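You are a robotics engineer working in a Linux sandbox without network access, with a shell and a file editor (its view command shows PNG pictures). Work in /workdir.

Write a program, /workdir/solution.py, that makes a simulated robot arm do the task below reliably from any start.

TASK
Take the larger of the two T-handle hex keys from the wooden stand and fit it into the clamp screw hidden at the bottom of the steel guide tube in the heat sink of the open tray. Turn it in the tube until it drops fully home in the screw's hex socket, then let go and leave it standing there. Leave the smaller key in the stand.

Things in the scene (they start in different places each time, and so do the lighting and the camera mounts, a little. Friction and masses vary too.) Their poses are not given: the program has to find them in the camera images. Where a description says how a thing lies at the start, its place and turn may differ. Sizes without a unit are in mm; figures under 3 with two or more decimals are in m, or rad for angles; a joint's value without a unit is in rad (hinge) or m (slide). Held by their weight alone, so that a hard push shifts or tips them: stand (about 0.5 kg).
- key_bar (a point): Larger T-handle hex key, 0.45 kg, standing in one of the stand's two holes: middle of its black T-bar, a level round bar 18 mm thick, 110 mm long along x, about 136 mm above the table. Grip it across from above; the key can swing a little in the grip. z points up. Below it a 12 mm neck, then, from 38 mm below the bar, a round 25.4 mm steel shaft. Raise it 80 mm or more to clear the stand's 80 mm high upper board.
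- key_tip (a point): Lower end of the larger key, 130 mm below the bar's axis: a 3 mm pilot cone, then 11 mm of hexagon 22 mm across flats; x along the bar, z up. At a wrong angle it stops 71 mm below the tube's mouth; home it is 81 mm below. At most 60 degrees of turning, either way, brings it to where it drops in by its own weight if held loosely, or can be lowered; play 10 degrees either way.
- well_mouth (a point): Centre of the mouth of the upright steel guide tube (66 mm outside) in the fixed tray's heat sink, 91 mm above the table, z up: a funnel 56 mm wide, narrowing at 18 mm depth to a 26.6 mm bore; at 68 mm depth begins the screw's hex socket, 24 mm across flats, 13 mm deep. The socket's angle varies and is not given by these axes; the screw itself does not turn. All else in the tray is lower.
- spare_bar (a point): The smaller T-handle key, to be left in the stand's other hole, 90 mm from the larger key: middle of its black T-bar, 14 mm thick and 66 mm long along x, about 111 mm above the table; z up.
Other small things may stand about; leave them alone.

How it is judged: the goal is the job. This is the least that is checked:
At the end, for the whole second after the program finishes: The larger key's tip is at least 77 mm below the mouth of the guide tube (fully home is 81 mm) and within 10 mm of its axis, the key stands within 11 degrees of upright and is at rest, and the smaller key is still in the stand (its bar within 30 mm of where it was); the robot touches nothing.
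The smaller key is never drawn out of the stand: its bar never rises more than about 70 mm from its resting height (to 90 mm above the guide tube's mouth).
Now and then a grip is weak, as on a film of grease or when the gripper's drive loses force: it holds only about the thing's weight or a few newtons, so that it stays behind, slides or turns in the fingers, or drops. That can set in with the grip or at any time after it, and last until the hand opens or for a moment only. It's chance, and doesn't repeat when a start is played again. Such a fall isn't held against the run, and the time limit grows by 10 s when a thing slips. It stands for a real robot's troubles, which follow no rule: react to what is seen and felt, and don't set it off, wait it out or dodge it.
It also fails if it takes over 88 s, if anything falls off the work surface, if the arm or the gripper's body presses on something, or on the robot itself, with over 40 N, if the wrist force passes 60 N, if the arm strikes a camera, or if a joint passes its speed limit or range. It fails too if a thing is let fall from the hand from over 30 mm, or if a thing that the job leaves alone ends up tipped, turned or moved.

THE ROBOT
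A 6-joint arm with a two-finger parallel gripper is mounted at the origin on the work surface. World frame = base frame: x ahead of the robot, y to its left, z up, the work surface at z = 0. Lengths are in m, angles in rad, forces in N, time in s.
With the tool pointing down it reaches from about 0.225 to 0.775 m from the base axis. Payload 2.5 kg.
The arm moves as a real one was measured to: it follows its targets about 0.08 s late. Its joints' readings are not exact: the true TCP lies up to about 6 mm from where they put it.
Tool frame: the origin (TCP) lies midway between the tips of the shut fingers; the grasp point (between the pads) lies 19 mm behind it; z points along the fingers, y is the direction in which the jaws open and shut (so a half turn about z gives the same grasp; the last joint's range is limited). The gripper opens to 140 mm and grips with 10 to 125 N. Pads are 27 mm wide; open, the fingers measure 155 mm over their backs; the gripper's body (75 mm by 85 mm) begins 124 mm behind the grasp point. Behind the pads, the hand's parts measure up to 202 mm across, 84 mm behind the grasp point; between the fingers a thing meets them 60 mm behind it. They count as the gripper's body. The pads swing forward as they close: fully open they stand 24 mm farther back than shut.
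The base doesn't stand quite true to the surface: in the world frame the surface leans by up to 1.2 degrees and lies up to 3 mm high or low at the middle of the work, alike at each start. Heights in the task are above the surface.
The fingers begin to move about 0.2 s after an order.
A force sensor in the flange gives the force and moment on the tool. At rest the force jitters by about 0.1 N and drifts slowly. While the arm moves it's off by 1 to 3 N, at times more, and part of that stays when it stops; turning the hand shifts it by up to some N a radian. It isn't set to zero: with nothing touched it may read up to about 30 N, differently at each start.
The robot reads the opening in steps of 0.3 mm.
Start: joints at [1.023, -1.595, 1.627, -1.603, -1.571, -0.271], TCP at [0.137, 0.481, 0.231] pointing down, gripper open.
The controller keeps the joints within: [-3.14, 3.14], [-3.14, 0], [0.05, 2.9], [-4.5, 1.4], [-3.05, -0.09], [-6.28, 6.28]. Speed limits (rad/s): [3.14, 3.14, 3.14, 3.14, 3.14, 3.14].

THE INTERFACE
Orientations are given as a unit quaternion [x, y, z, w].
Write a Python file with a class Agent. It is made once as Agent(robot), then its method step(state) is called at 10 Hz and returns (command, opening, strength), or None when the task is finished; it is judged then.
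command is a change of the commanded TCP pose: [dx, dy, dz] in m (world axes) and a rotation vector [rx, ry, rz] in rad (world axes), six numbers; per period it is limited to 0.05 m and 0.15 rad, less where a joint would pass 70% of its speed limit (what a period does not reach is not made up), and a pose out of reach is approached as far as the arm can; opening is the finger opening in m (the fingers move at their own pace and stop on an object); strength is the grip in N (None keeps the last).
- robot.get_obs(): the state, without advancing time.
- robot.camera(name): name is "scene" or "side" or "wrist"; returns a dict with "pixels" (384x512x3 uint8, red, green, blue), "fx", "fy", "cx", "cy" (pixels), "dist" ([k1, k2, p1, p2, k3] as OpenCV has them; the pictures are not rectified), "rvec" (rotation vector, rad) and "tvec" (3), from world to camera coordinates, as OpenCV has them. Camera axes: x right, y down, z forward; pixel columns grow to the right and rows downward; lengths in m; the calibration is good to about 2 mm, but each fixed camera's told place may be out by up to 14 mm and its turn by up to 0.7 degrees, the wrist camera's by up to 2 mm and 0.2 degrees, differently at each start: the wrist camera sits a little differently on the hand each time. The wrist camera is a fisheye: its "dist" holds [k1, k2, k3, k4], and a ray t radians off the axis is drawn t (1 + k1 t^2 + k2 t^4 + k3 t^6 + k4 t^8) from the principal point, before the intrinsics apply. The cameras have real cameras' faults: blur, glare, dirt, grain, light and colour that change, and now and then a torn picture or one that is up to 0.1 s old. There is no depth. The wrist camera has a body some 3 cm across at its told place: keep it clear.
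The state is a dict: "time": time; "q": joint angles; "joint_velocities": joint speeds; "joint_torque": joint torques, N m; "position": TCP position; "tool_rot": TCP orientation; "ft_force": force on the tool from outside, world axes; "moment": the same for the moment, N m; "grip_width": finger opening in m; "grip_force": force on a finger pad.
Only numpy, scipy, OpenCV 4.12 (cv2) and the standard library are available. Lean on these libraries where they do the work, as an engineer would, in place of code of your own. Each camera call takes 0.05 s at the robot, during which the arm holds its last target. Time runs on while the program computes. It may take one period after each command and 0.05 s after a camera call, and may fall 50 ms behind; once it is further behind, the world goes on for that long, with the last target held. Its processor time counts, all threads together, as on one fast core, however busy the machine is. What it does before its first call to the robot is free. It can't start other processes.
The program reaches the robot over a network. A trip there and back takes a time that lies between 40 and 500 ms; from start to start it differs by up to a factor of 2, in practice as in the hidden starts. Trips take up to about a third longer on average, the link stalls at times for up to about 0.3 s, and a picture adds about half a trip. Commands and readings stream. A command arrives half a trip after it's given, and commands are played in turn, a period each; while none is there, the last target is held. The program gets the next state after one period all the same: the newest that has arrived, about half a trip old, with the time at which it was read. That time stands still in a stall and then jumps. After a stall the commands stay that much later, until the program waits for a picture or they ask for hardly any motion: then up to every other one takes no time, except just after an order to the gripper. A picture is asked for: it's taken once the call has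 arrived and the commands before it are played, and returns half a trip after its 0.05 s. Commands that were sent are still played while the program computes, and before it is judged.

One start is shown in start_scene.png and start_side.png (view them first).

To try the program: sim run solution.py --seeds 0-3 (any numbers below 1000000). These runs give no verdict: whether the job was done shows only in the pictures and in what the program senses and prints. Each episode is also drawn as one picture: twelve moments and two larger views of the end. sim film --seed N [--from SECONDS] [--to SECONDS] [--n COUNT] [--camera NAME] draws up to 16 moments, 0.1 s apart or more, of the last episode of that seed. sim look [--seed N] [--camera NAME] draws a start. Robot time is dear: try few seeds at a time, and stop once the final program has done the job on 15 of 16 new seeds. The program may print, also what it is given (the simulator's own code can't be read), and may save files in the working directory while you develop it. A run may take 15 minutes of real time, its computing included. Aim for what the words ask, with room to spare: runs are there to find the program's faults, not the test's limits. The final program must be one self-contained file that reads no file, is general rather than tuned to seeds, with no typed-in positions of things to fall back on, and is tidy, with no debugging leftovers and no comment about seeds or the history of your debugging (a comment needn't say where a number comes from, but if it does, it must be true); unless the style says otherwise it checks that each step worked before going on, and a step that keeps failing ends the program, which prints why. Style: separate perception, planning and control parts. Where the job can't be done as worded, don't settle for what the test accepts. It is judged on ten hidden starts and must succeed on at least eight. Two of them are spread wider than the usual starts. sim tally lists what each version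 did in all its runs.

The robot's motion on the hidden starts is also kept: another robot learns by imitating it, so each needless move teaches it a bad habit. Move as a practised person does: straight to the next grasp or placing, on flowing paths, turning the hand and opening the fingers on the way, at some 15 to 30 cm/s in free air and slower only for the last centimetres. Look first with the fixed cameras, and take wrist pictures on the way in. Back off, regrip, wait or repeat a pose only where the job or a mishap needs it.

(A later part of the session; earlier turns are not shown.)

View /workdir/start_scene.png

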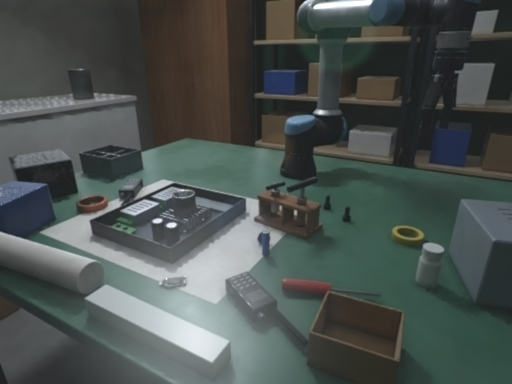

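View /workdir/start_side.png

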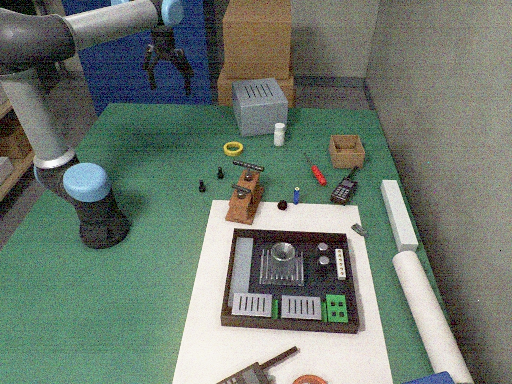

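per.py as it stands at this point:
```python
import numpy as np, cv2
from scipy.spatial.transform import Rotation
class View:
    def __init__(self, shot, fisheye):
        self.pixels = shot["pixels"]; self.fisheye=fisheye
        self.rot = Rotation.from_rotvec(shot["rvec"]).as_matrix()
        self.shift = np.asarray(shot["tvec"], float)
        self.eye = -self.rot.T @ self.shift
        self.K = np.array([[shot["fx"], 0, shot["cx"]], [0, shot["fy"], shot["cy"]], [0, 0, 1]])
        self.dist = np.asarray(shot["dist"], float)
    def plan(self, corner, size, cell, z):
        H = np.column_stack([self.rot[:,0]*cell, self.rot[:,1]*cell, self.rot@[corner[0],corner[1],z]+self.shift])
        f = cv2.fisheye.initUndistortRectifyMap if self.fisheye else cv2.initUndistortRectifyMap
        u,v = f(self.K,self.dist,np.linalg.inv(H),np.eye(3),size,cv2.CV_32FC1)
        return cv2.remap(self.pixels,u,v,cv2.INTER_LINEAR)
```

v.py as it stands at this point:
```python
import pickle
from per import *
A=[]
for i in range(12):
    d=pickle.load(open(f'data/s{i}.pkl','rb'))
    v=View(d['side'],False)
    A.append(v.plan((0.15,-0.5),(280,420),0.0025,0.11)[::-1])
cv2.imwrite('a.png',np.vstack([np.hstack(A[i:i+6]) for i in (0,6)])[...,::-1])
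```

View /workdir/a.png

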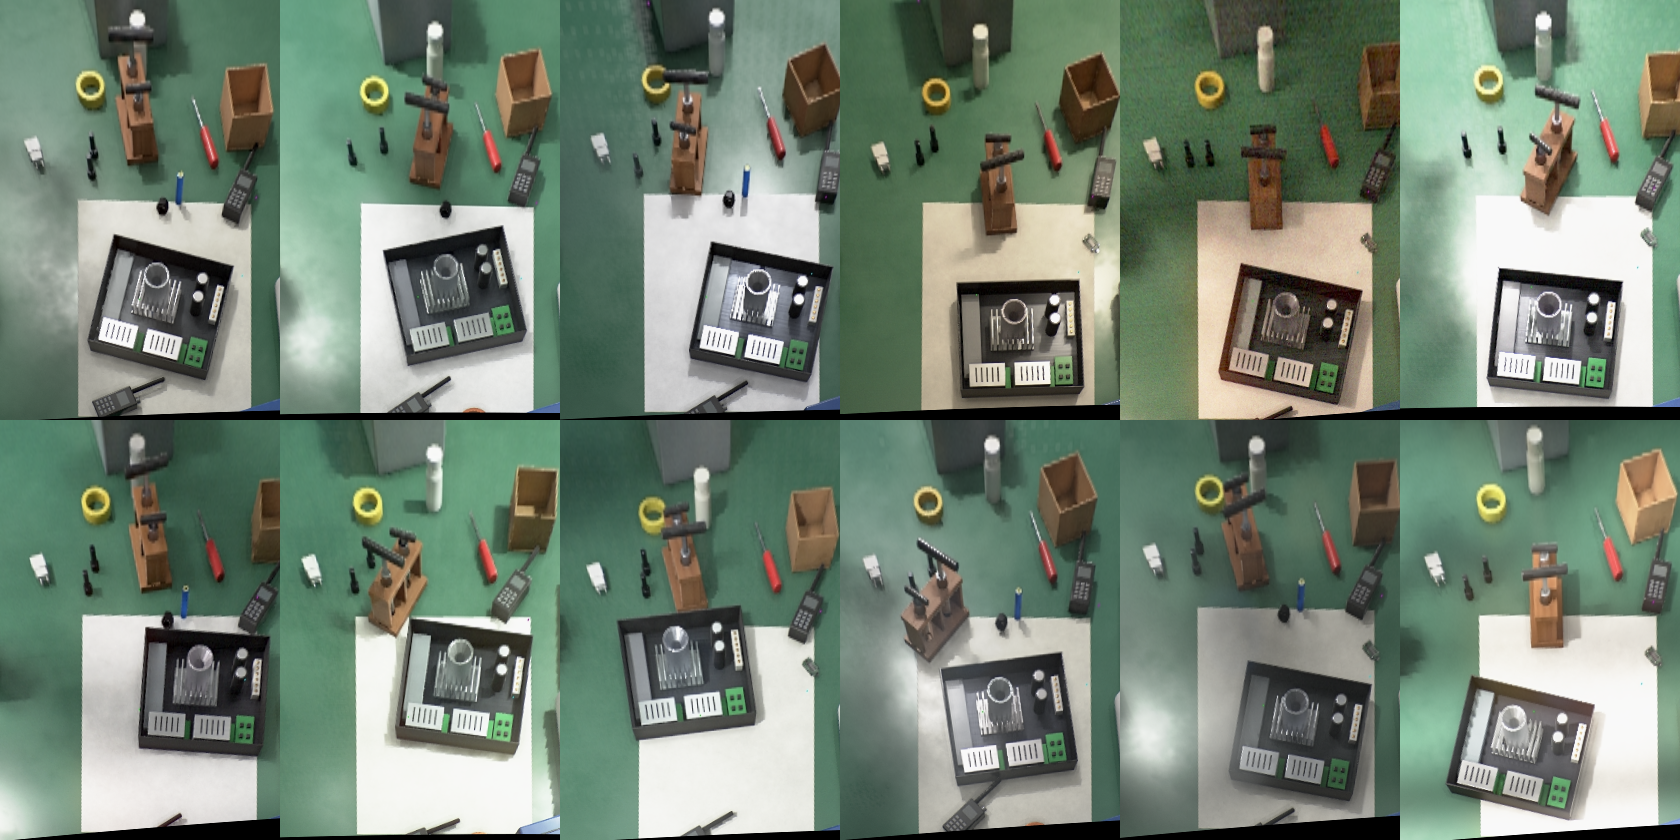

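```bash
cd /workdir; cat > per.py <<'E'
import cv2
import numpy as np
from scipy import ndimage, optimize
from scipy.spatial.transform import Rotation

BAR_LENGTH, BAR_RADIUS, BAR_HEIGHT = 0.110, 0.009, 0.136
BOARD_HEIGHT = 0.080
MOUTH_HEIGHT, RIM_OUTER, RIM_INNER = 0.091, 0.033, 0.028
BORE_RADIUS, FUNNEL_DEPTH = 0.0133, 0.018
REACH = (0.225, 0.775)
UP = np.array([0.0, 0.0, 1.0])


def heading(yaw):
    return np.array([np.cos(yaw), np.sin(yaw), 0.0])


class View:
    """One picture with its calibration."""

    def __init__(self, shot):
        self.pixels = shot["pixels"].astype(np.float32)
        self.rot = Rotation.from_rotvec(shot["rvec"]).as_matrix()
        self.eye = -self.rot.T @ np.asarray(shot["tvec"], float)
        self.matrix = np.array([[shot["fx"], 0, shot["cx"]], [0, shot["fy"], shot["cy"]], [0, 0, 1]])
        self.dist = np.asarray(shot["dist"], float)
        self.lens = cv2.fisheye if len(self.dist) == 4 else cv2

    def project(self, points):
        local = (np.reshape(points, (-1, 1, 3)) - self.eye) @ self.rot.T
        spots = self.lens.projectPoints(local, np.zeros(3), np.zeros(3), self.matrix, self.dist)[0]
        return spots.reshape(np.shape(points)[:-1] + (2,))


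class Plan:
    """A view redrawn on a level square about a centre, its rows running along a heading."""

    def __init__(self, view, centre, half, cell, yaw=0.0):
        n = round(half / cell)
        self.cell = cell
        self.axes = cell * np.array([heading(yaw), heading(yaw + np.pi / 2)])
        self.corner = centre - n * self.axes.sum(0)
        to_camera = view.rot @ np.column_stack([*self.axes, self.corner - view.eye])
        maps = view.lens.initUndistortRectifyMap(view.matrix, view.dist, np.linalg.inv(to_camera), np.eye(3),
                                                 (2 * n + 1, 2 * n + 1), cv2.CV_32FC1)
        self.pixels = cv2.remap(view.pixels, *maps, cv2.INTER_LINEAR, borderMode=cv2.BORDER_REPLICATE)

    def point(self, row, column):
        return self.corner + np.stack([column, row], -1) @ self.axes

    def peak(self, score):
        spot = np.unravel_index(np.argmax(score), score.shape)
        return float(score[spot]), self.point(*spot)


def tones(pixels):
    """Log brightness, red over green and green over blue: contrasts in them do not depend on the light."""
    mix = np.array([[1 / 3, 1 / 3, 1 / 3], [1, -1, 0], [0, 1, -1]], np.float32)
    return cv2.transform(np.log(pixels + 15), mix)


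def length(vectors):
    return np.sqrt(np.einsum("...i,...i", vectors, vectors))


def ring_score(plan):
    grey = cv2.GaussianBlur(tones(plan.pixels)[..., 0], (0, 0), 0.7)
    slope = (cv2.Sobel(grey, -1, 1, 0) + 1j * cv2.Sobel(grey, -1, 0, 1)) / 8
    edges = slope ** 2 / (np.abs(slope) ** 2 + 0.03 ** 2)
    n = round(RIM_OUTER / plan.cell) + 3
    y, x = np.mgrid[-n:n + 1, -n:n + 1] * plan.cell
    weight = sum(np.exp(-((np.hypot(x, y) - r) / plan.cell) ** 2) for r in (RIM_INNER, RIM_OUTER))
    kernel = weight / weight.sum() * np.exp(2j * np.arctan2(y, x))
    return cv2.filter2D(edges.real, -1, kernel.real) + cv2.filter2D(edges.imag, -1, kernel.imag)


def search_mouth(view, centre, half, cell):
    plan = Plan(view, centre, half, cell)
    n = round(2 * RIM_INNER / cell)
    colour = length(cv2.blur(tones(plan.pixels), (n, n))[..., 1:])
    return plan.peak(ring_score(plan) - 2 * np.maximum(colour - 0.15, 0))


def bar_score(plan, width):
    """How well a dull strip of the bar's size, along the rows, stands out at each place."""
    tone = tones(plan.pixels)
    def cells(size): return round(size / plan.cell)
    def patch(along, across): return cv2.blur(tone, (cells(along) | 1, cells(across) | 1))
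    def at(image, along, across): return np.roll(image, (-cells(across), -cells(along)), (0, 1))
    def stands_out(inner, outer):
        step = outer - inner
        step[..., 0] = np.maximum(step[..., 0], -0.3 * step[..., 0])
        return np.tanh(length(step) / 0.5)
    piece = BAR_LENGTH / 5
    core, flank, cap = patch(piece, 0.7 * width), patch(piece, 0.005), patch(0.005, 0.7 * width)
    whole = patch(0.9 * BAR_LENGTH, 0.7 * width)
    left, right = (stands_out(core, at(flank, 0, s * (width / 2 + 0.005))) for s in (-1, 1))
    sides = np.sqrt(left * right)
    places = piece * np.arange(-2, 3)
    sides = np.mean([at(sides, p, 0) for p in places], 0)
    uneven = np.mean([length(at(core, p, 0) - whole) for p in places], 0)
    ends = np.mean([stands_out(whole, at(cap, s * (BAR_LENGTH / 2 + 0.006), 0)) for s in (-1, 1)], 0)
    return 0.75 * sides + 0.25 * ends - uneven - 0.7 * length(whole[..., 1:])


def search_bar(view, centre, half, cell, yaws):
    found = []
    margin = BAR_LENGTH / 2 + 0.01
    for yaw in yaws:
        plan = Plan(view, centre, half + margin, cell, yaw)
        sight = centre - view.eye
        width = 2 * BAR_RADIUS * np.hypot(1, sight @ heading(yaw + np.pi / 2) / sight[2])
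        n = round(margin / cell)
        score = np.pad(bar_score(plan, width)[n:-n, n:-n], n, constant_values=-1)
        found.append((*plan.peak(score), yaw))
    return max(found, key=lambda f: f[0])


def wooden_places(view):
    plan = Plan(view, BOARD_HEIGHT * UP+[0.4,0,0], 0.6, 0.005)
    tone = tones(cv2.GaussianBlur(plan.pixels, (0, 0), 1))
    wood = (tone[..., 1] > 0.15) & (tone[..., 2] > 0.05)
    wood = cv2.morphologyEx(wood.astype(np.uint8), cv2.MORPH_CLOSE, np.ones((7, 7)))
    _, _, stats, middles = cv2.connectedComponentsWithStats(wood)
    places = [plan.point(row, column) for (column, row), area in zip(middles[1:], stats[1:, cv2.CC_STAT_AREA])
              if area * plan.cell ** 2 > 0.004]
    return [p for p in places if REACH[0] < np.hypot(*p[:2]) < REACH[1]], wood
E
cat > v.py <<'E'
import pickle,time
from per import *
np.set_printoptions(precision=3,suppress=True); cv2.setNumThreads(1)
A=[];B=[]
for i in range(12):
    d=pickle.load(open(f'data/s{i}.pkl','rb'))
    v=View(d['side']); t=time.time()
    px=cv2.blur(v.pixels,(5,5))[::4,::4].reshape(-1,3); px=px[px.max(1)<250]; b=px.min(1); w=np.median(px[b>np.quantile(b,0.85)]/px[b>np.quantile(b,0.85)].mean(1,keepdims=True),0); v.pixels/=w
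    m=search_mouth(v,np.array([0.4,0,MOUTH_HEIGHT]),0.55,0.0025); t1=time.time()
    P,wood=wooden_places(v); B.append(wood[::-1]*255)
    F=[search_bar(v,p*[1,1,0]+BAR_HEIGHT*UP,0.1,0.003,np.radians(np.arange(0,180,10))) for p in P]
    print(i,w,m,[(round(f[0],2),f[1],round(np.degrees(f[2]))) for f in F],round(t1-t,3),round(time.time()-t1,3))
    im=v.pixels.clip(0,255).astype(np.uint8)
    cv2.circle(im,v.project(m[1]).round().astype(int),2,(255,0,0),-1)
    for f in F:
        cv2.line(im,*[v.project(f[1]+s*0.055*heading(f[2])).round().astype(int) for s in(-1,1)],(255,0,0))
    A.append(im)
cv2.imwrite('a.png',np.vstack([np.hstack(A[i:i+4]) for i in (0,4,8)])[...,::-1])
cv2.imwrite('b.png',np.vstack([np.hstack(B[i:i+4]) for i in (0,4,8)]))
E
python3 v.py
```

View /workdir/a.png

```text
0 [1.015 1.015 0.973] (0.7713901996612549, array([ 0.54 , -0.123,  0.091])) [(0.6, array([0.476, 0.41 , 0.136]), 0)] 0.037 0.033
1 [1.    1.006 0.993] (0.7346110939979553, array([ 0.565, -0.1  ,  0.091])) [(0.79, array([0.518, 0.252, 0.136]), 160)] 0.028 0.032
2 [0.998 0.999 1.002] (0.7646608352661133, array([ 0.647, -0.14 ,  0.091])) [(0.76, array([0.464, 0.311, 0.136]), 0)] 0.027 0.032
3 [1.078 1.023 0.892] (0.8101061582565308, array([ 0.585, -0.215,  0.091])) [(0.73, array([0.552, 0.111, 0.136]), 20)] 0.026 0.032
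4 [1.107 1.011 0.878] (0.7259608507156372, array([ 0.565, -0.198,  0.091])) [(0.62, array([ 0.493, -0.288,  0.136]), 80), (0.56, array([ 0.727, -0.281,  0.136]), 70), (0.57, array([0.51 , 0.129, 0.136]), 0)] 0.028 0.096
5 [1.004 1.002 0.992] (0.7955061793327332, array([ 0.522, -0.198,  0.091])) [(0.82, array([0.541, 0.267, 0.136]), 160)] 0.032 0.034
6 [1.009 1.    0.989] (0.7498950958251953, array([ 0.652, -0.025,  0.091])) [(0.69, array([0.516, 0.384, 0.136]), 20)] 0.03 0.038
7 [1.003 1.008 0.99 ] (0.7738254070281982, array([ 0.6  , -0.01 ,  0.091])) [(0.61, array([0.409, 0.182, 0.136]), 150)] 0.037 0.035
8 [1.005 1.01  0.985] (0.7105652093887329, array([0.435, 0.025, 0.091])) [(0.64, array([0.462, 0.235, 0.136]), 10)] 0.026 0.035
9 [1.013 1.012 0.977] (0.7732115983963013, array([ 0.547, -0.11 ,  0.091])) [(0.72, array([0.399, 0.173, 0.136]), 150)] 0.03 0.041
10 [1.01  1.014 0.977] (0.7135092616081238, array([ 0.593, -0.138,  0.091])) [(0.69, array([0.464, 0.299, 0.136]), 30)] 0.026 0.034
11 [1.007 1.005 0.988] (0.7267642021179199, array([ 0.432, -0.18 ,  0.091])) [(0.55, array([0.514, 0.135, 0.136]), 10)] 0.027 0.038
```

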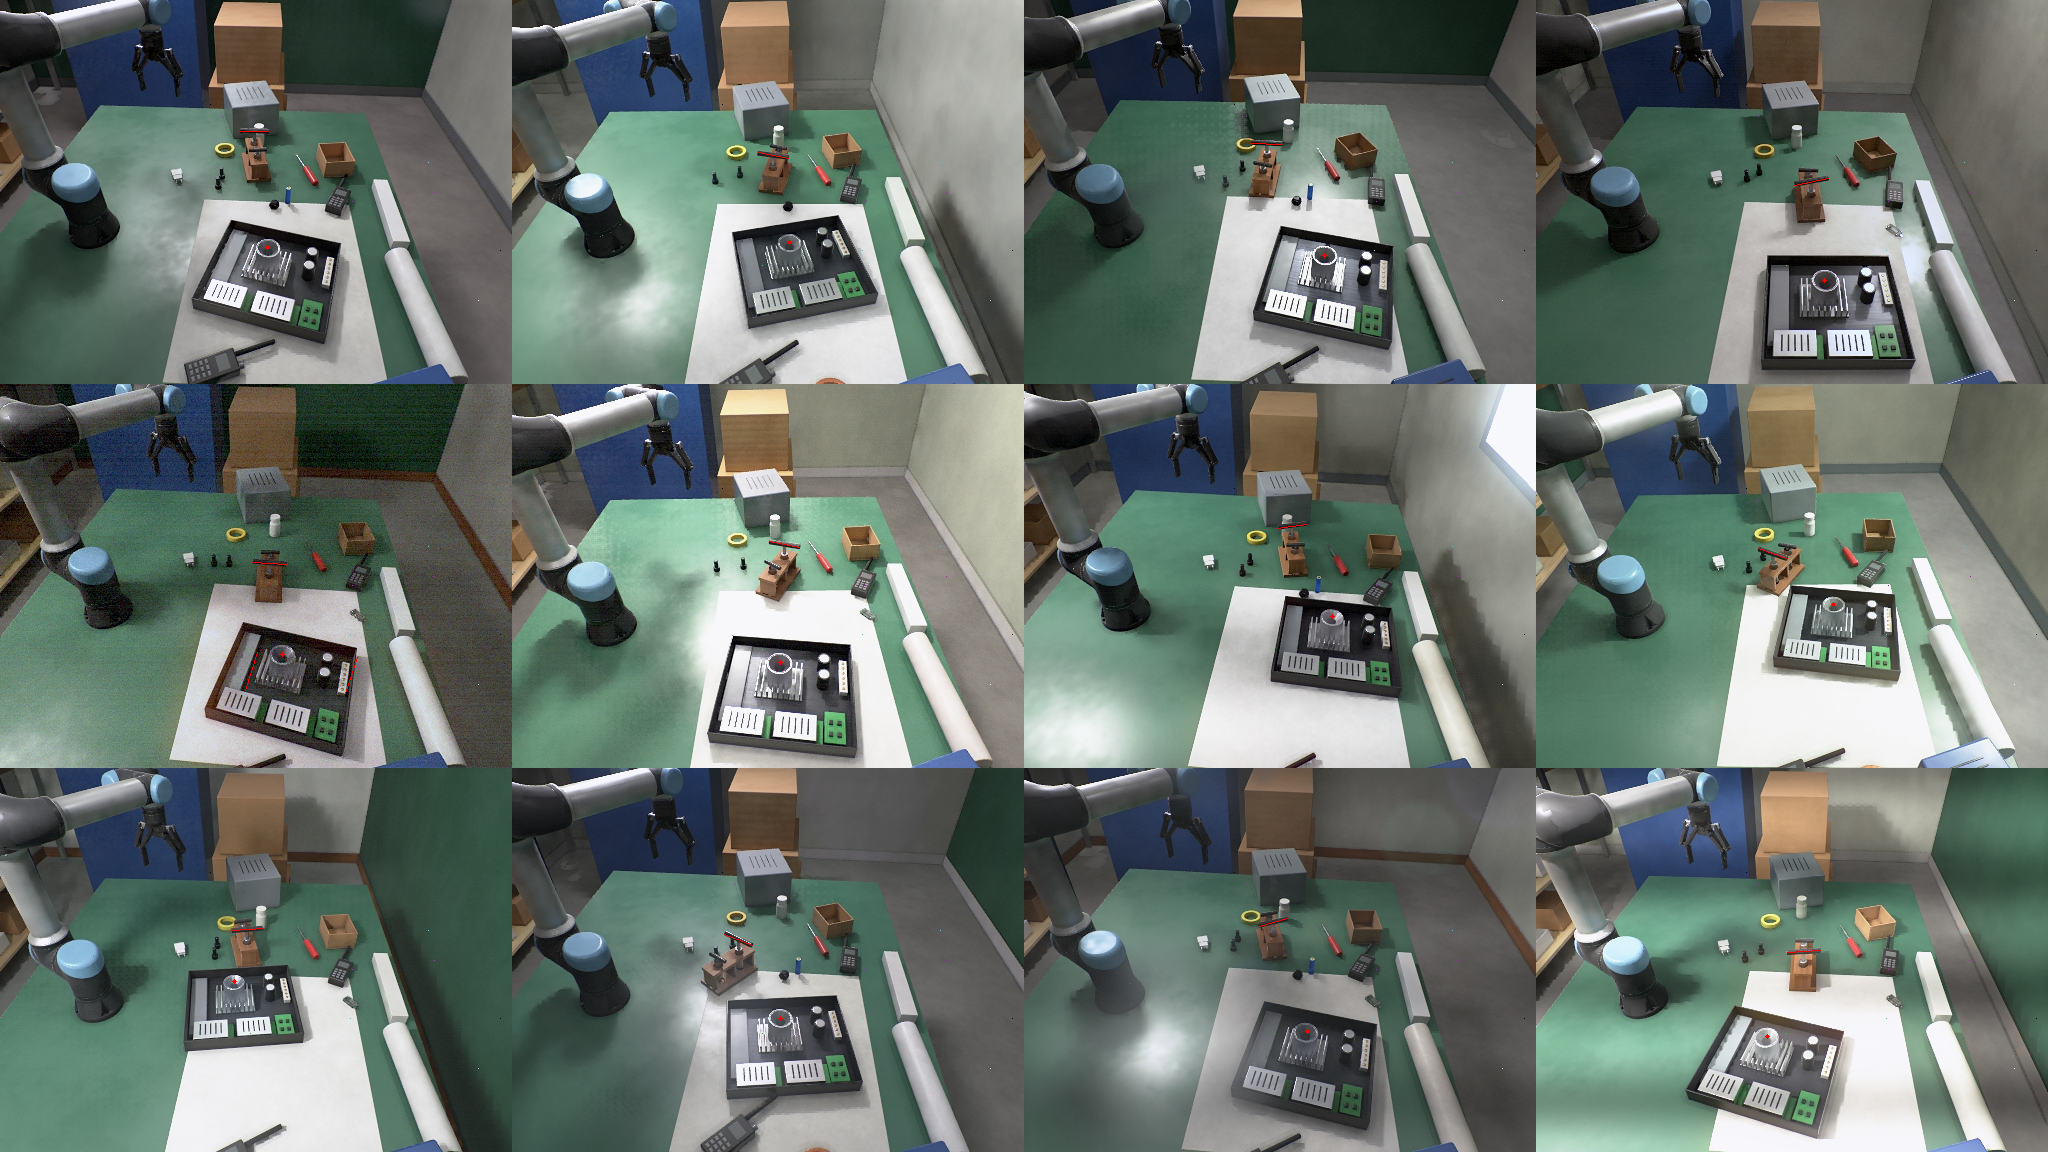

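```bash
cd /workdir; python3 - <<'E'
s=open('per.py').read()
s=s[:s.index('def wooden_places')]+'''def wood_map(view, height):
    plan = Plan(view, height * UP, REACH[1], 0.006)
    tone = tones(cv2.GaussianBlur(plan.pixels, (0, 0), 1))
    return plan, ((tone[..., 1] > 0.12) & (tone[..., 2] > 0.03)).astype(np.float32)


def survey(side, scene):
    _, mouth = search_mouth(side, MOUTH_HEIGHT * UP, REACH[1], 0.003)
    plan, wood = wood_map(side, BOARD_HEIGHT / 2)
    wood *= cv2.dilate(wood_map(scene, BOARD_HEIGHT / 2)[1], np.ones((7, 7)))
    places = plan.point(*np.indices(wood.shape))
    radius = length(places[..., :2])
    share = cv2.blur(wood, (17, 17)) * (radius > REACH[0]) * (radius < REACH[1]) * (length(places - mouth) > 0.12)
    found = []
    for _ in range(3):
        amount, place = plan.peak(share)
        if amount < 0.2:
            break
        share[length(places - place) < 0.15] = 0
        score, bar, yaw = search_bar(side, np.r_[place[:2], BAR_HEIGHT], 0.09, 0.003, np.radians(np.arange(0, 180, 10)))
        found.append((score + 0.3 * amount, bar, yaw, amount))
    print([(round(f[0],2),f[1].round(3),round(f[3],2)) for f in found])
    _, bar, yaw, _ = max(found, key=lambda f: f[0])
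    return bar, yaw, mouth
'''
s=s.replace('''        self.pixels = shot["pixels"].astype(np.float32)
''','''        self.pixels = shot["pixels"].astype(np.float32)
''').replace('''    def project(''','''    def whitened(self):
        """Takes the light's colour out, judging it by the palest part of the picture."""
        samples = cv2.resize(self.pixels, None, fx=0.25, fy=0.25, interpolation=cv2.INTER_AREA).reshape(-1, 3)
        paleness = samples.min(1)
        white = np.median(samples[paleness >= np.quantile(paleness, 0.88)], 0) + 1
        self.pixels *= white.mean() / white
        return self

    def project(''')
open('per.py','w').write(s)
E
cat > v.py <<'E'
import pickle,time
from per import *
np.set_printoptions(precision=3,suppress=True); cv2.setNumThreads(1)
for i in range(12):
    d=pickle.load(open(f'data/s{i}.pkl','rb'));t=time.time()
    print(i,survey(View(d['side']).whitened(),View(d['scene']).whitened()),time.time()-t)
E
python3 v.py
cat per.py > probe1.py; cat >> probe1.py <<'E'
import pickle
def down(y): return Rotation.from_euler('xz',[np.pi,y])
class Agent:
    def __init__(s,r): s.r=r; s.g=s.run()
    def step(s,st):
        s.st=st; return next(s.g,None)
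    def mv(s,p,y,o):
        d=p-s.p; rv=(down(y)*s.R.inv()).as_rotvec(); n=int(np.linalg.norm(d)/0.025)+4
        u=np.diff((1-np.cos(np.linspace(0,np.pi,n+1)))/2)
        for k in [*u,0,0]: yield np.r_[d*k,rv*k],o,40
        s.p=p; s.R=down(y)
    def run(s):
        s.p=s.st['position']; s.R=Rotation.from_quat(s.st['tool_rot'])
        bar,yaw,mouth=survey(View(s.r.camera('side')).whitened(),View(s.r.camera('scene')).whitened())
        yaw=(yaw+np.pi/2)%np.pi-np.pi/2
        yield from s.mv(bar+0.055*UP,yaw,0.08)
        a=s.r.camera('wrist')
        yield from s.mv(mouth+0.13*UP+0.05*heading(yaw+np.pi/2),yaw,0.018)
        b=s.r.camera('wrist')
        pickle.dump((bar,yaw,mouth,a,b),open('data/w%d.pkl'%(bar[0]*1e3+mouth[0]*1e6),'wb'))
E
sim run probe1.py --seeds 4-9
```

```bash
cd /workdir; cat > v2.py <<'E'
import pickle,time,glob
from per import *
np.set_printoptions(precision=4,suppress=True); cv2.setNumThreads(1)
A=[]
for f in sorted(glob.glob('data/w*.pkl')):
    bar,yaw,mouth,a,b=pickle.load(open(f,'rb'))
    r=search_bar(View(a),bar,0.05,0.002,yaw+np.radians(np.arange(-20,21,5))); m=search_mouth(View(b),mouth,0.08,0.0015)
    print(r[0],r[1]-bar,np.degrees(r[2]-yaw),m[0],m[1]-mouth)
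    A+= [a['pixels'],b['pixels']]
cv2.imwrite('a.png',np.vstack([np.hstack(A[i:i+4]) for i in (0,4,8)])[...,::-1])
E
python3 v2.py
```

View /workdir/a.png

```text
[(0.85, array([0.477, 0.408, 0.136]), 0.84), (0.5, array([0.756, 0.341, 0.136]), 0.37), (0.06, array([-0.708,  0.33 ,  0.136]), 0.27)]
0 (array([0.477, 0.408, 0.136]), np.float64(0.0), array([ 0.54 , -0.123,  0.091])) 0.151580810546875
[(1.05, array([0.518, 0.251, 0.136]), 0.87)]
1 (array([0.518, 0.251, 0.136]), np.float64(2.792526803190927), array([ 0.564, -0.099,  0.091])) 0.08144807815551758
[(1.01, array([0.465, 0.312, 0.136]), 0.84), (0.78, array([0.465, 0.312, 0.136]), 0.26)]
2 (array([0.465, 0.312, 0.136]), np.float64(0.0), array([ 0.648, -0.141,  0.091])) 0.11334371566772461
[(0.97, array([0.552, 0.113, 0.136]), 0.82)]
3 (array([0.552, 0.113, 0.136]), np.float64(0.3490658503988659), array([ 0.585, -0.216,  0.091])) 0.08293414115905762
[(0.83, array([0.51 , 0.129, 0.136]), 0.85), (0.48, array([0.525, 0.348, 0.136]), 0.24)]
4 (array([0.51 , 0.129, 0.136]), np.float64(0.0), array([ 0.567, -0.198,  0.091])) 0.10905838012695312
[(1.1, array([0.541, 0.267, 0.136]), 0.95), (0.35, array([-0.549,  0.414,  0.136]), 0.84), (0.34, array([-0.352,  0.29 ,  0.136]), 0.68)]
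5 (array([0.541, 0.267, 0.136]), np.float64(2.792526803190927), array([ 0.522, -0.198,  0.091])) 0.13814306259155273
[(0.95, array([0.514, 0.385, 0.136]), 0.87), (0.53, array([-0.338,  0.165,  0.136]), 0.83), (0.51, array([-0.518,  0.483,  0.136]), 0.64)]
6 (array([0.514, 0.385, 0.136]), np.float64(0.3490658503988659), array([ 0.654, -0.027,  0.091])) 0.13959598541259766
[(0.91, array([0.41 , 0.182, 0.136]), 0.98), (0.35, array([-0.6  ,  0.459,  0.136]), 0.36), (0.47, array([0.525, 0.351, 0.136]), 0.29)]
7 (array([0.41 , 0.182, 0.136]), np.float64(2.6179938779914944), array([ 0.6  , -0.009,  0.091])) 0.13919448852539062
[(0.82, array([0.462, 0.234, 0.136]), 0.61)]
8 (array([0.462, 0.234, 0.136]), np.float64(0.17453292519943295), array([0.435, 0.024, 0.091])) 0.0816342830657959
[(0.87, array([0.399, 0.171, 0.136]), 0.53), (0.5, array([0.691, 0.405, 0.136]), 0.36), (0.32, array([-0.514,  0.44 ,  0.136]), 0.34)]
9 (array([0.399, 0.171, 0.136]), np.float64(2.6179938779914944), array([ 0.549, -0.108,  0.091])) 0.13331341743469238
[(0.93, array([0.464, 0.299, 0.136]), 0.82)]
10 (array([0.464, 0.299, 0.136]), np.float64(0.5235987755982988), array([ 0.591, -0.138,  0.091])) 0.07633328437805176
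[(0.81, array([0.513, 0.133, 0.136]), 0.89), (0.35, array([0.504, 0.147, 0.136]), 0.28)]
11 (array([0.513, 0.133, 0.136]), np.float64(0.17453292519943295), array([ 0.432, -0.18 ,  0.091])) 0.10640454292297363
seed 4: ran (7.14 s, 0.07 s of it while the program computed)
  peaks (forces smoothed over 0.04 s; joint_speed as a share of its limit): {'wrist_N': 2.43, 'joint_speed': 0.24}
  printed:
    [(0.84, array([0.51 , 0.132, 0.136]), 0.85), (0.51, array([0.528, 0.354, 0.136]), 0.23)]
seed 5: ran (7.67 s, 0.11 s of it while the program computed)
  peaks (forces smoothed over 0.04 s; joint_speed as a share of its limit): {'wrist_N': 1.0, 'joint_speed': 0.2}
  printed:
    [(1.11, array([0.541, 0.267, 0.136]), 0.95), (0.48, array([-0.576,  0.474,  0.136]), 0.66), (0.25, array([-0.309,  0.239,  0.136]), 0.27)]
seed 6: ran (7.51 s, 0.09 s of it while the program computed)
  peaks (forces smoothed over 0.04 s; joint_speed as a share of its limit): {'wrist_N': 0.96, 'joint_speed': 0.16}
  printed:
    [(0.95, array([0.516, 0.386, 0.136]), 0.87), (0.48, array([-0.338,  0.163,  0.136]), 0.65), (0.48, array([-0.517,  0.485,  0.136]), 0.61)]
seed 7: ran (6.77 s, 0.1 s of it while the program computed)
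  peaks (forces smoothed over 0.04 s; joint_speed as a share of its limit): {'wrist_N': 1.02, 'joint_speed': 0.24}
  printed:
    [(0.91, array([0.41 , 0.182, 0.136]), 0.98), (0.34, array([-0.6  ,  0.459,  0.136]), 0.37), (0.47, array([0.525, 0.351, 0.136]), 0.29)]
seed 8: ran (6.09 s)
  peaks (forces smoothed over 0.04 s; joint_speed as a share of its limit): {'wrist_N': 2.66, 'joint_speed': 0.22}
  printed:
    [(0.81, array([0.462, 0.234, 0.136]), 0.6)]
seed 9: ran (6.67 s, 0.07 s of it while the program computed)
  peaks (forces smoothed over 0.04 s; joint_speed as a share of its limit): {'wrist_N': 1.01, 'joint_speed': 0.25}
  printed:
    [(0.87, array([0.399, 0.171, 0.136]), 0.54), (0.36, array([-0.515,  0.44 ,  0.136]), 0.51), (0.5, array([0.691, 0.405, 0.136]), 0.37)]
seed 4 drawn, picture: /workdir/pics/film_18_4.png
seed 5 drawn, picture: /workdir/pics/film_18_5.png
seed 6 drawn, picture: /workdir/pics/film_18_6.png
seed 7 drawn, picture: /workdir/pics/film_18_7.png
seed 8 drawn, picture: /workdir/pics/film_18_8.png
seed 9 drawn, picture: /workdir/pics/film_18_9.png
6 run
```

```text
0.5078820586204529 [-0.0237  0.018   0.    ] -5.0 0.5194180011749268 [0.0075 0.012  0.    ]
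0.5524979829788208 [ 0.012  -0.0094  0.    ] 5.000000000000001 0.552273154258728 [ 0.012 -0.009  0.   ]
0.5958828330039978 [0.0171 0.0017 0.    ] 0.0 0.6033269166946411 [ 0.015 -0.009  0.   ]
0.766264796257019 [0.012 0.004 0.   ] 0.0 0.5969462394714355 [0.0105 0.003  0.    ]
0.5148298740386963 [ 0.0137 -0.0086  0.    ] 5.000000000000001 0.47396421432495117 [ 0.0165 -0.0105  0.    ]
0.6208685636520386 [-0.0073 -0.0091  0.    ] 0.0 0.37099385261535645 [-0.0045 -0.015   0.    ]
```

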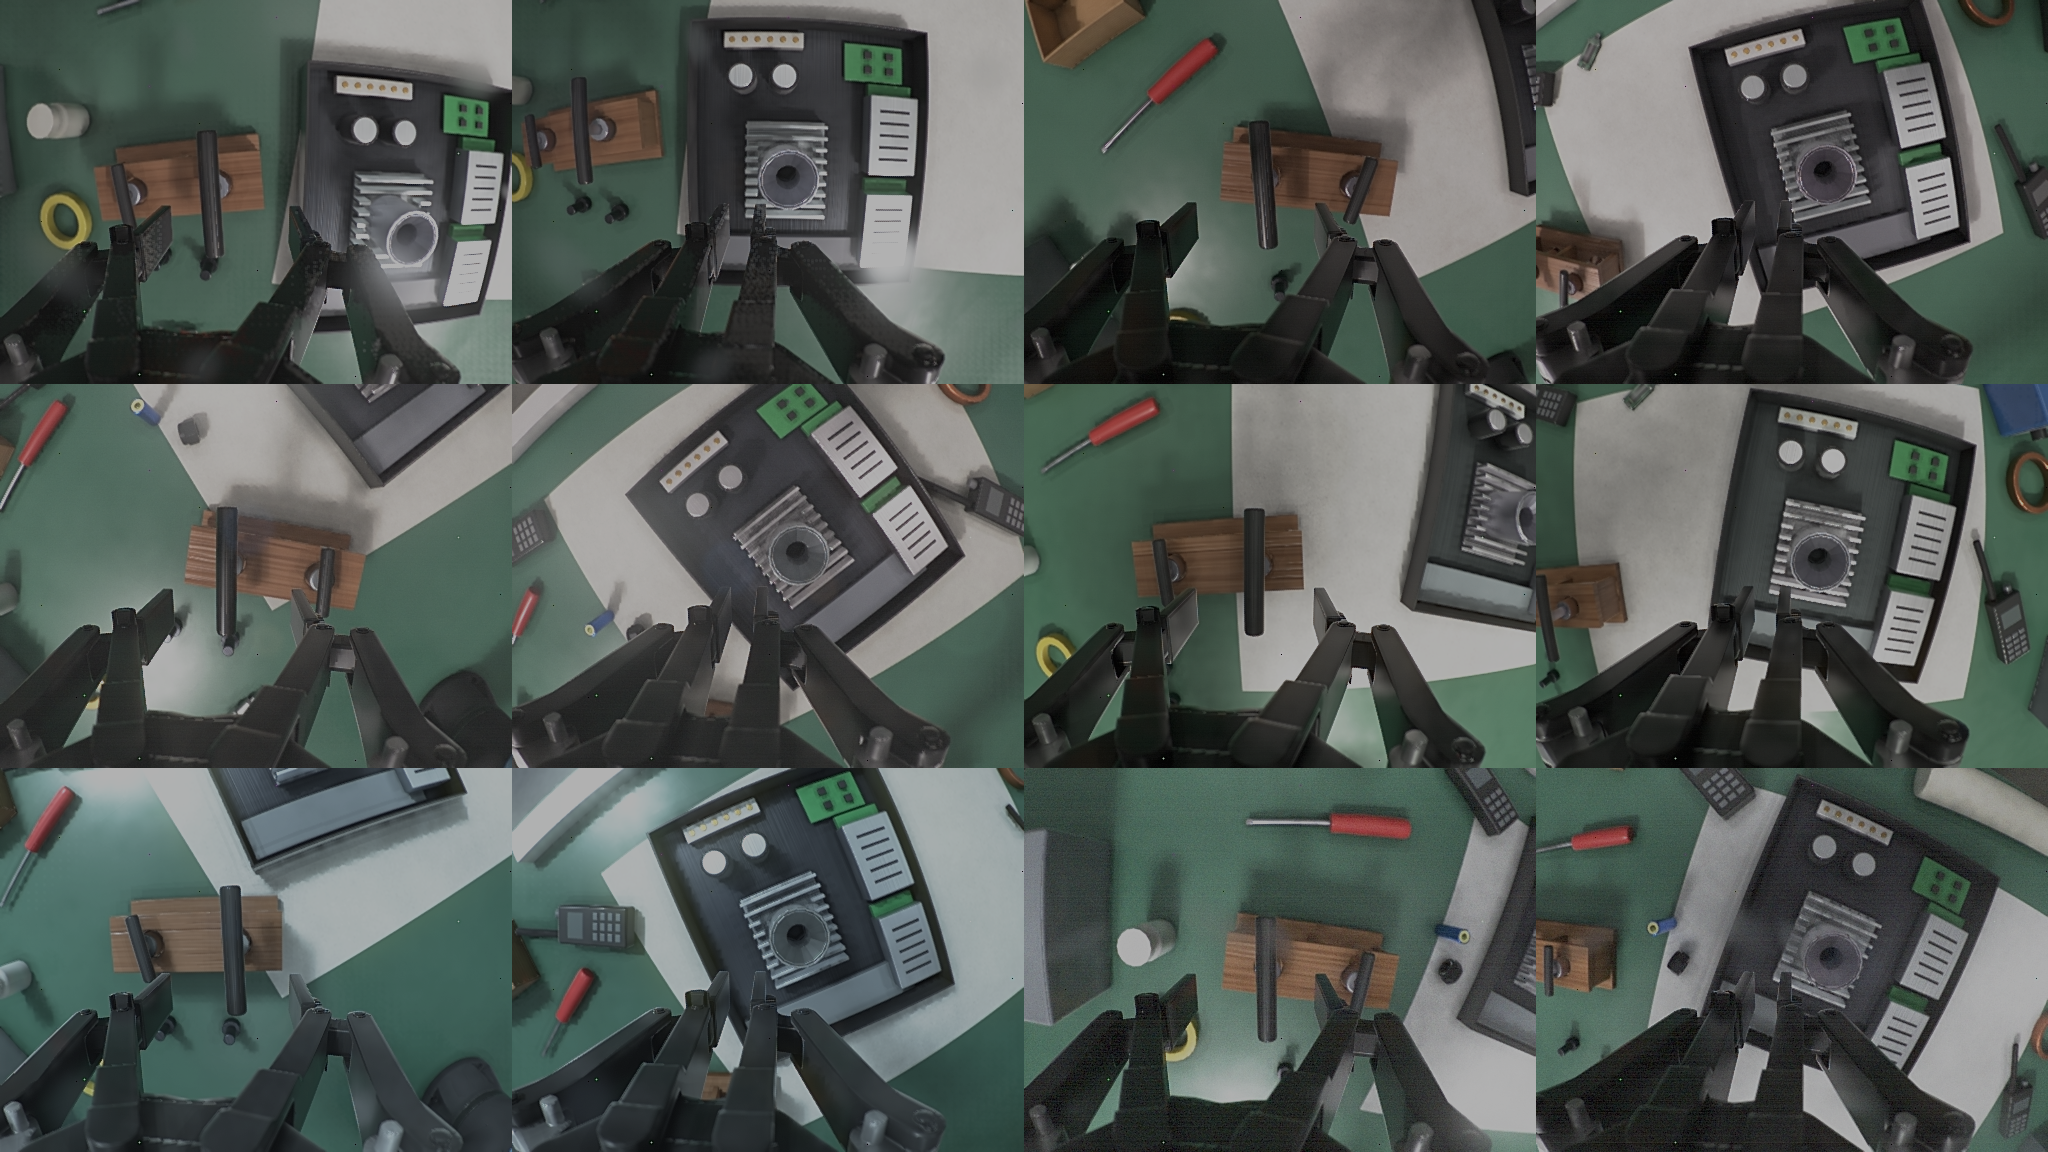

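```bash
cd /workdir; cat > v2.py <<'E'
import pickle,time,glob
from per import *
A=[];B=[]
for f in sorted(glob.glob('data/w*.pkl')):
    bar,yaw,mouth,a,b=pickle.load(open(f,'rb'))
    r=search_bar(View(a),bar,0.05,0.002,yaw+np.radians(np.arange(-20,21,5))); m=search_mouth(View(b),mouth,0.08,0.0015)
    A.append(Plan(View(a),r[1],0.075,0.0005,r[2]).pixels);B.append(Plan(View(b),m[1],0.045,0.0003).pixels)
cv2.imwrite('a.png',(np.vstack([np.hstack(A),np.hstack(B)])[...,::-1]*1.6).clip(0,255).astype(np.uint8))
E
python3 v2.py
```

View /workdir/a.png

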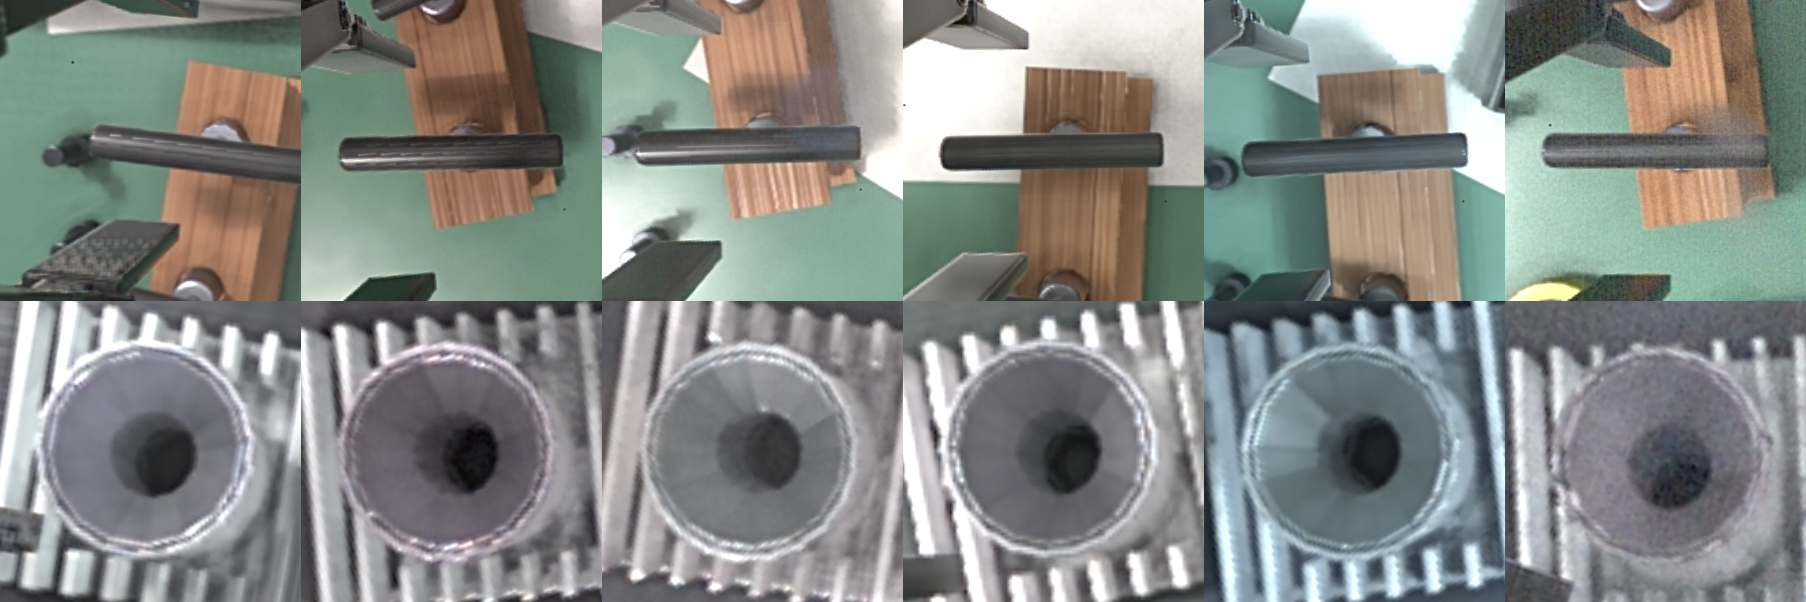

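```bash
cd /workdir; python3 - <<'E'
s=open('per.py').read()
s=s.replace("    print([(round(f[0],2),f[1].round(3),round(f[3],2)) for f in found])\n","")
s=s.replace("def search_bar(view, centre, half, cell, yaws):","def search_bar(view, centre, half, cell, yaws, scorer=bar_score):").replace("np.pad(bar_score(","np.pad(scorer(")
s+='''

def outline_score(plan, width):
    tone = cv2.GaussianBlur(tones(plan.pixels), (0, 0), 0.8)
    def cells(size): return round(size / plan.cell)
    def at(image, along, across): return np.roll(image, (-cells(across), -cells(along)), (0, 1))
    def edge(dx, dy, box):
        slope = cv2.blur(cv2.Sobel(tone, -1, dx, dy), box) / 8
        return np.tanh(length(slope) / 0.1)
    lines = cv2.blur(edge(0, 1, (cells(0.012) | 1, 1)), (cells(BAR_LENGTH) | 1, 1))
    caps = edge(1, 0, (1, cells(0.7 * width) | 1))
    sides = np.sqrt(np.abs(at(lines, 0, width / 2) * at(lines, 0, -width / 2)))
    ends = (at(caps, BAR_LENGTH / 2, 0) + at(caps, -BAR_LENGTH / 2, 0)) / 2
    breaks = cv2.blur(caps, (cells(0.9 * BAR_LENGTH) | 1, 1))
    return 0.75 * sides + 0.25 * ends - breaks


def fit_outline(view, outline, guess, spread, reaches):
    """Fits a pose so that its outline lies on edges that are darker on the inside."""
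    pose = np.array(guess, float)
    tone = tones(cv2.GaussianBlur(view.pixels, (0, 0), 0.7))
    for reach in reaches:
        points, outward = outline(pose, view.eye)
        spots = view.project(points)
        normal = view.project(points + 1e-4 * outward) - spots
        normal /= length(normal)[:, None]
        offsets = np.arange(-reach - 1, reach + 1.01, 0.25)
        probes = spots[:, None] + offsets[:, None] * normal[:, None]
        tangent = normal[:, None, ::-1] * [1, -1]
        profile = np.mean([cv2.remap(tone, (probes + k * tangent).astype(np.float32), None, cv2.INTER_LINEAR)
                           for k in (-1.5, -0.5, 0.5, 1.5)], 0)
        step = profile[:, 8:] - profile[:, :-8]
        strength = step[..., 0] + 0.5 * length(step[..., 1:])
        edges = spots + offsets[4:-4][strength.argmax(1), None] * normal
        weight = np.tanh(np.maximum(strength.max(1), 0) / 0.15)

        def gaps(trial):
            return np.sum((view.project(outline(trial, view.eye)[0]) - edges) * normal, 1)

        pose = optimize.least_squares(lambda trial: np.r_[weight * gaps(trial), 0.5 * (trial - guess) / spread],
                                      pose, loss="cauchy", f_scale=0.7, x_scale=spread, max_nfev=10).x
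    return pose, float(np.mean((np.abs(gaps(pose)) < 1) & (weight > 0.2)))


def bar_outline(pose, eye):
    along = heading(pose[3])
    across = np.cross(along, eye - pose[:3])
    across /= length(across)
    top = np.cross(across, along)
    run = np.linspace(-0.45, 0.45, 16)[:, None] * BAR_LENGTH * along
    arc = np.linspace(-0.6, 0.6, 6)[:, None]
    points, outward = [], []
    for s in (-1, 1):
        end = s * BAR_LENGTH / 2 * along
        hidden_face = np.sign((pose[:3] + end - eye) @ end)
        points += [run + s * BAR_RADIUS * across,
                   end + 0.85 * BAR_RADIUS * (np.sin(arc) * across + hidden_face * np.cos(arc) * top)]
        outward += [s * across] * len(run) + [s * along] * len(arc)
    return pose[:3] + np.vstack(points), np.array(outward)


def mouth_outline(pose, _eye):
    angles = np.linspace(0, 2 * np.pi, 48, endpoint=False)
    spokes = np.column_stack([np.cos(angles), np.sin(angles), 0 * angles])
    return (pose + np.vstack([RIM_INNER * spokes, BORE_RADIUS * spokes[::2] - FUNNEL_DEPTH * UP]),
            np.vstack([spokes, spokes[::2]]))


def locate_bar(view, bar, yaw):
    score, bar, yaw = search_bar(view, bar, 0.06, 0.0018, yaw + np.radians(np.arange(-24, 25, 3)), outline_score)
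    pose, fit = fit_outline(view, bar_outline, [*bar, yaw], np.array([0.02, 0.02, 0.005, 0.2]), (5, 2))
    return pose, fit, score


def locate_mouth(view, mouth):
    score, mouth = search_mouth(view, mouth, 0.08, 0.0015)
    pose, fit = fit_outline(view, mouth_outline, mouth, np.array([0.02, 0.02, 0.003]), (3, 2))
    return pose, fit, score
'''
open('per.py','w').write(s)
E
cat > v2.py <<'E'
import pickle,time,glob
from per import *
np.set_printoptions(precision=4,suppress=True); cv2.setNumThreads(1)
A=[];B=[]
for f in sorted(glob.glob('data/w*.pkl')):
    bar,yaw,mouth,a,b=pickle.load(open(f,'rb'));t=time.time()
    r=locate_bar(View(a),bar,yaw);t1=time.time(); m=locate_mouth(View(b),mouth);print(r,m,round(t1-t,3),round(time.time()-t1,3))
    A.append(Plan(View(a),r[0][:3],0.075,0.0005,r[0][3]).pixels);B.append(Plan(View(b),m[0],0.045,0.0003).pixels)
    cv2.rectangle(A[-1],(40,132),(260,168),(255,0,0)); cv2.circle(B[-1],(150,150),93,(255,0,0)); cv2.circle(B[-1],(150,150),110,(255,0,0))
cv2.imwrite('a.png',(np.vstack([np.hstack(A),np.hstack(B)])[...,::-1]*1.6).clip(0,255).astype(np.uint8))
E
python3 v2.py
```

View /workdir/a.png

```text
(array([0.4636, 0.2595, 0.1124, 0.212 ]), 0.8636363636363636, 0.7823370695114136) (array([0.4405, 0.0348, 0.0939]), 0.6527777777777778, 0.5194180011749268) 0.056 0.023
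(array([ 0.5533,  0.2592,  0.1319, -0.2724]), 0.7045454545454546, 0.7739495038986206) (array([ 0.5368, -0.2062,  0.1158]), 0.5972222222222222, 0.552273154258728) 0.054 0.017
(array([ 0.4143,  0.1722,  0.126 , -0.5477]), 0.9318181818181818, 0.7784117460250854) (array([ 0.562 , -0.1169,  0.0838]), 0.6527777777777778, 0.6033269166946411) 0.047 0.015
(array([ 0.5218,  0.1384,  0.1119, -0.0188]), 0.8636363636363636, 0.8792099952697754) (array([ 0.5786, -0.1941,  0.1107]), 0.5694444444444444, 0.5969462394714355) 0.049 0.017
(array([ 0.4253,  0.1742,  0.1348, -0.4836]), 0.7272727272727273, 0.8516085147857666) (array([ 0.6159, -0.0198,  0.1044]), 0.625, 0.47396421432495117) 0.046 0.015
(array([0.5097, 0.3776, 0.1324, 0.3442]), 0.8181818181818182, 0.7577489018440247) (array([ 0.6523, -0.0384,  0.1067]), 0.5416666666666666, 0.37099385261535645) 0.047 0.016
```

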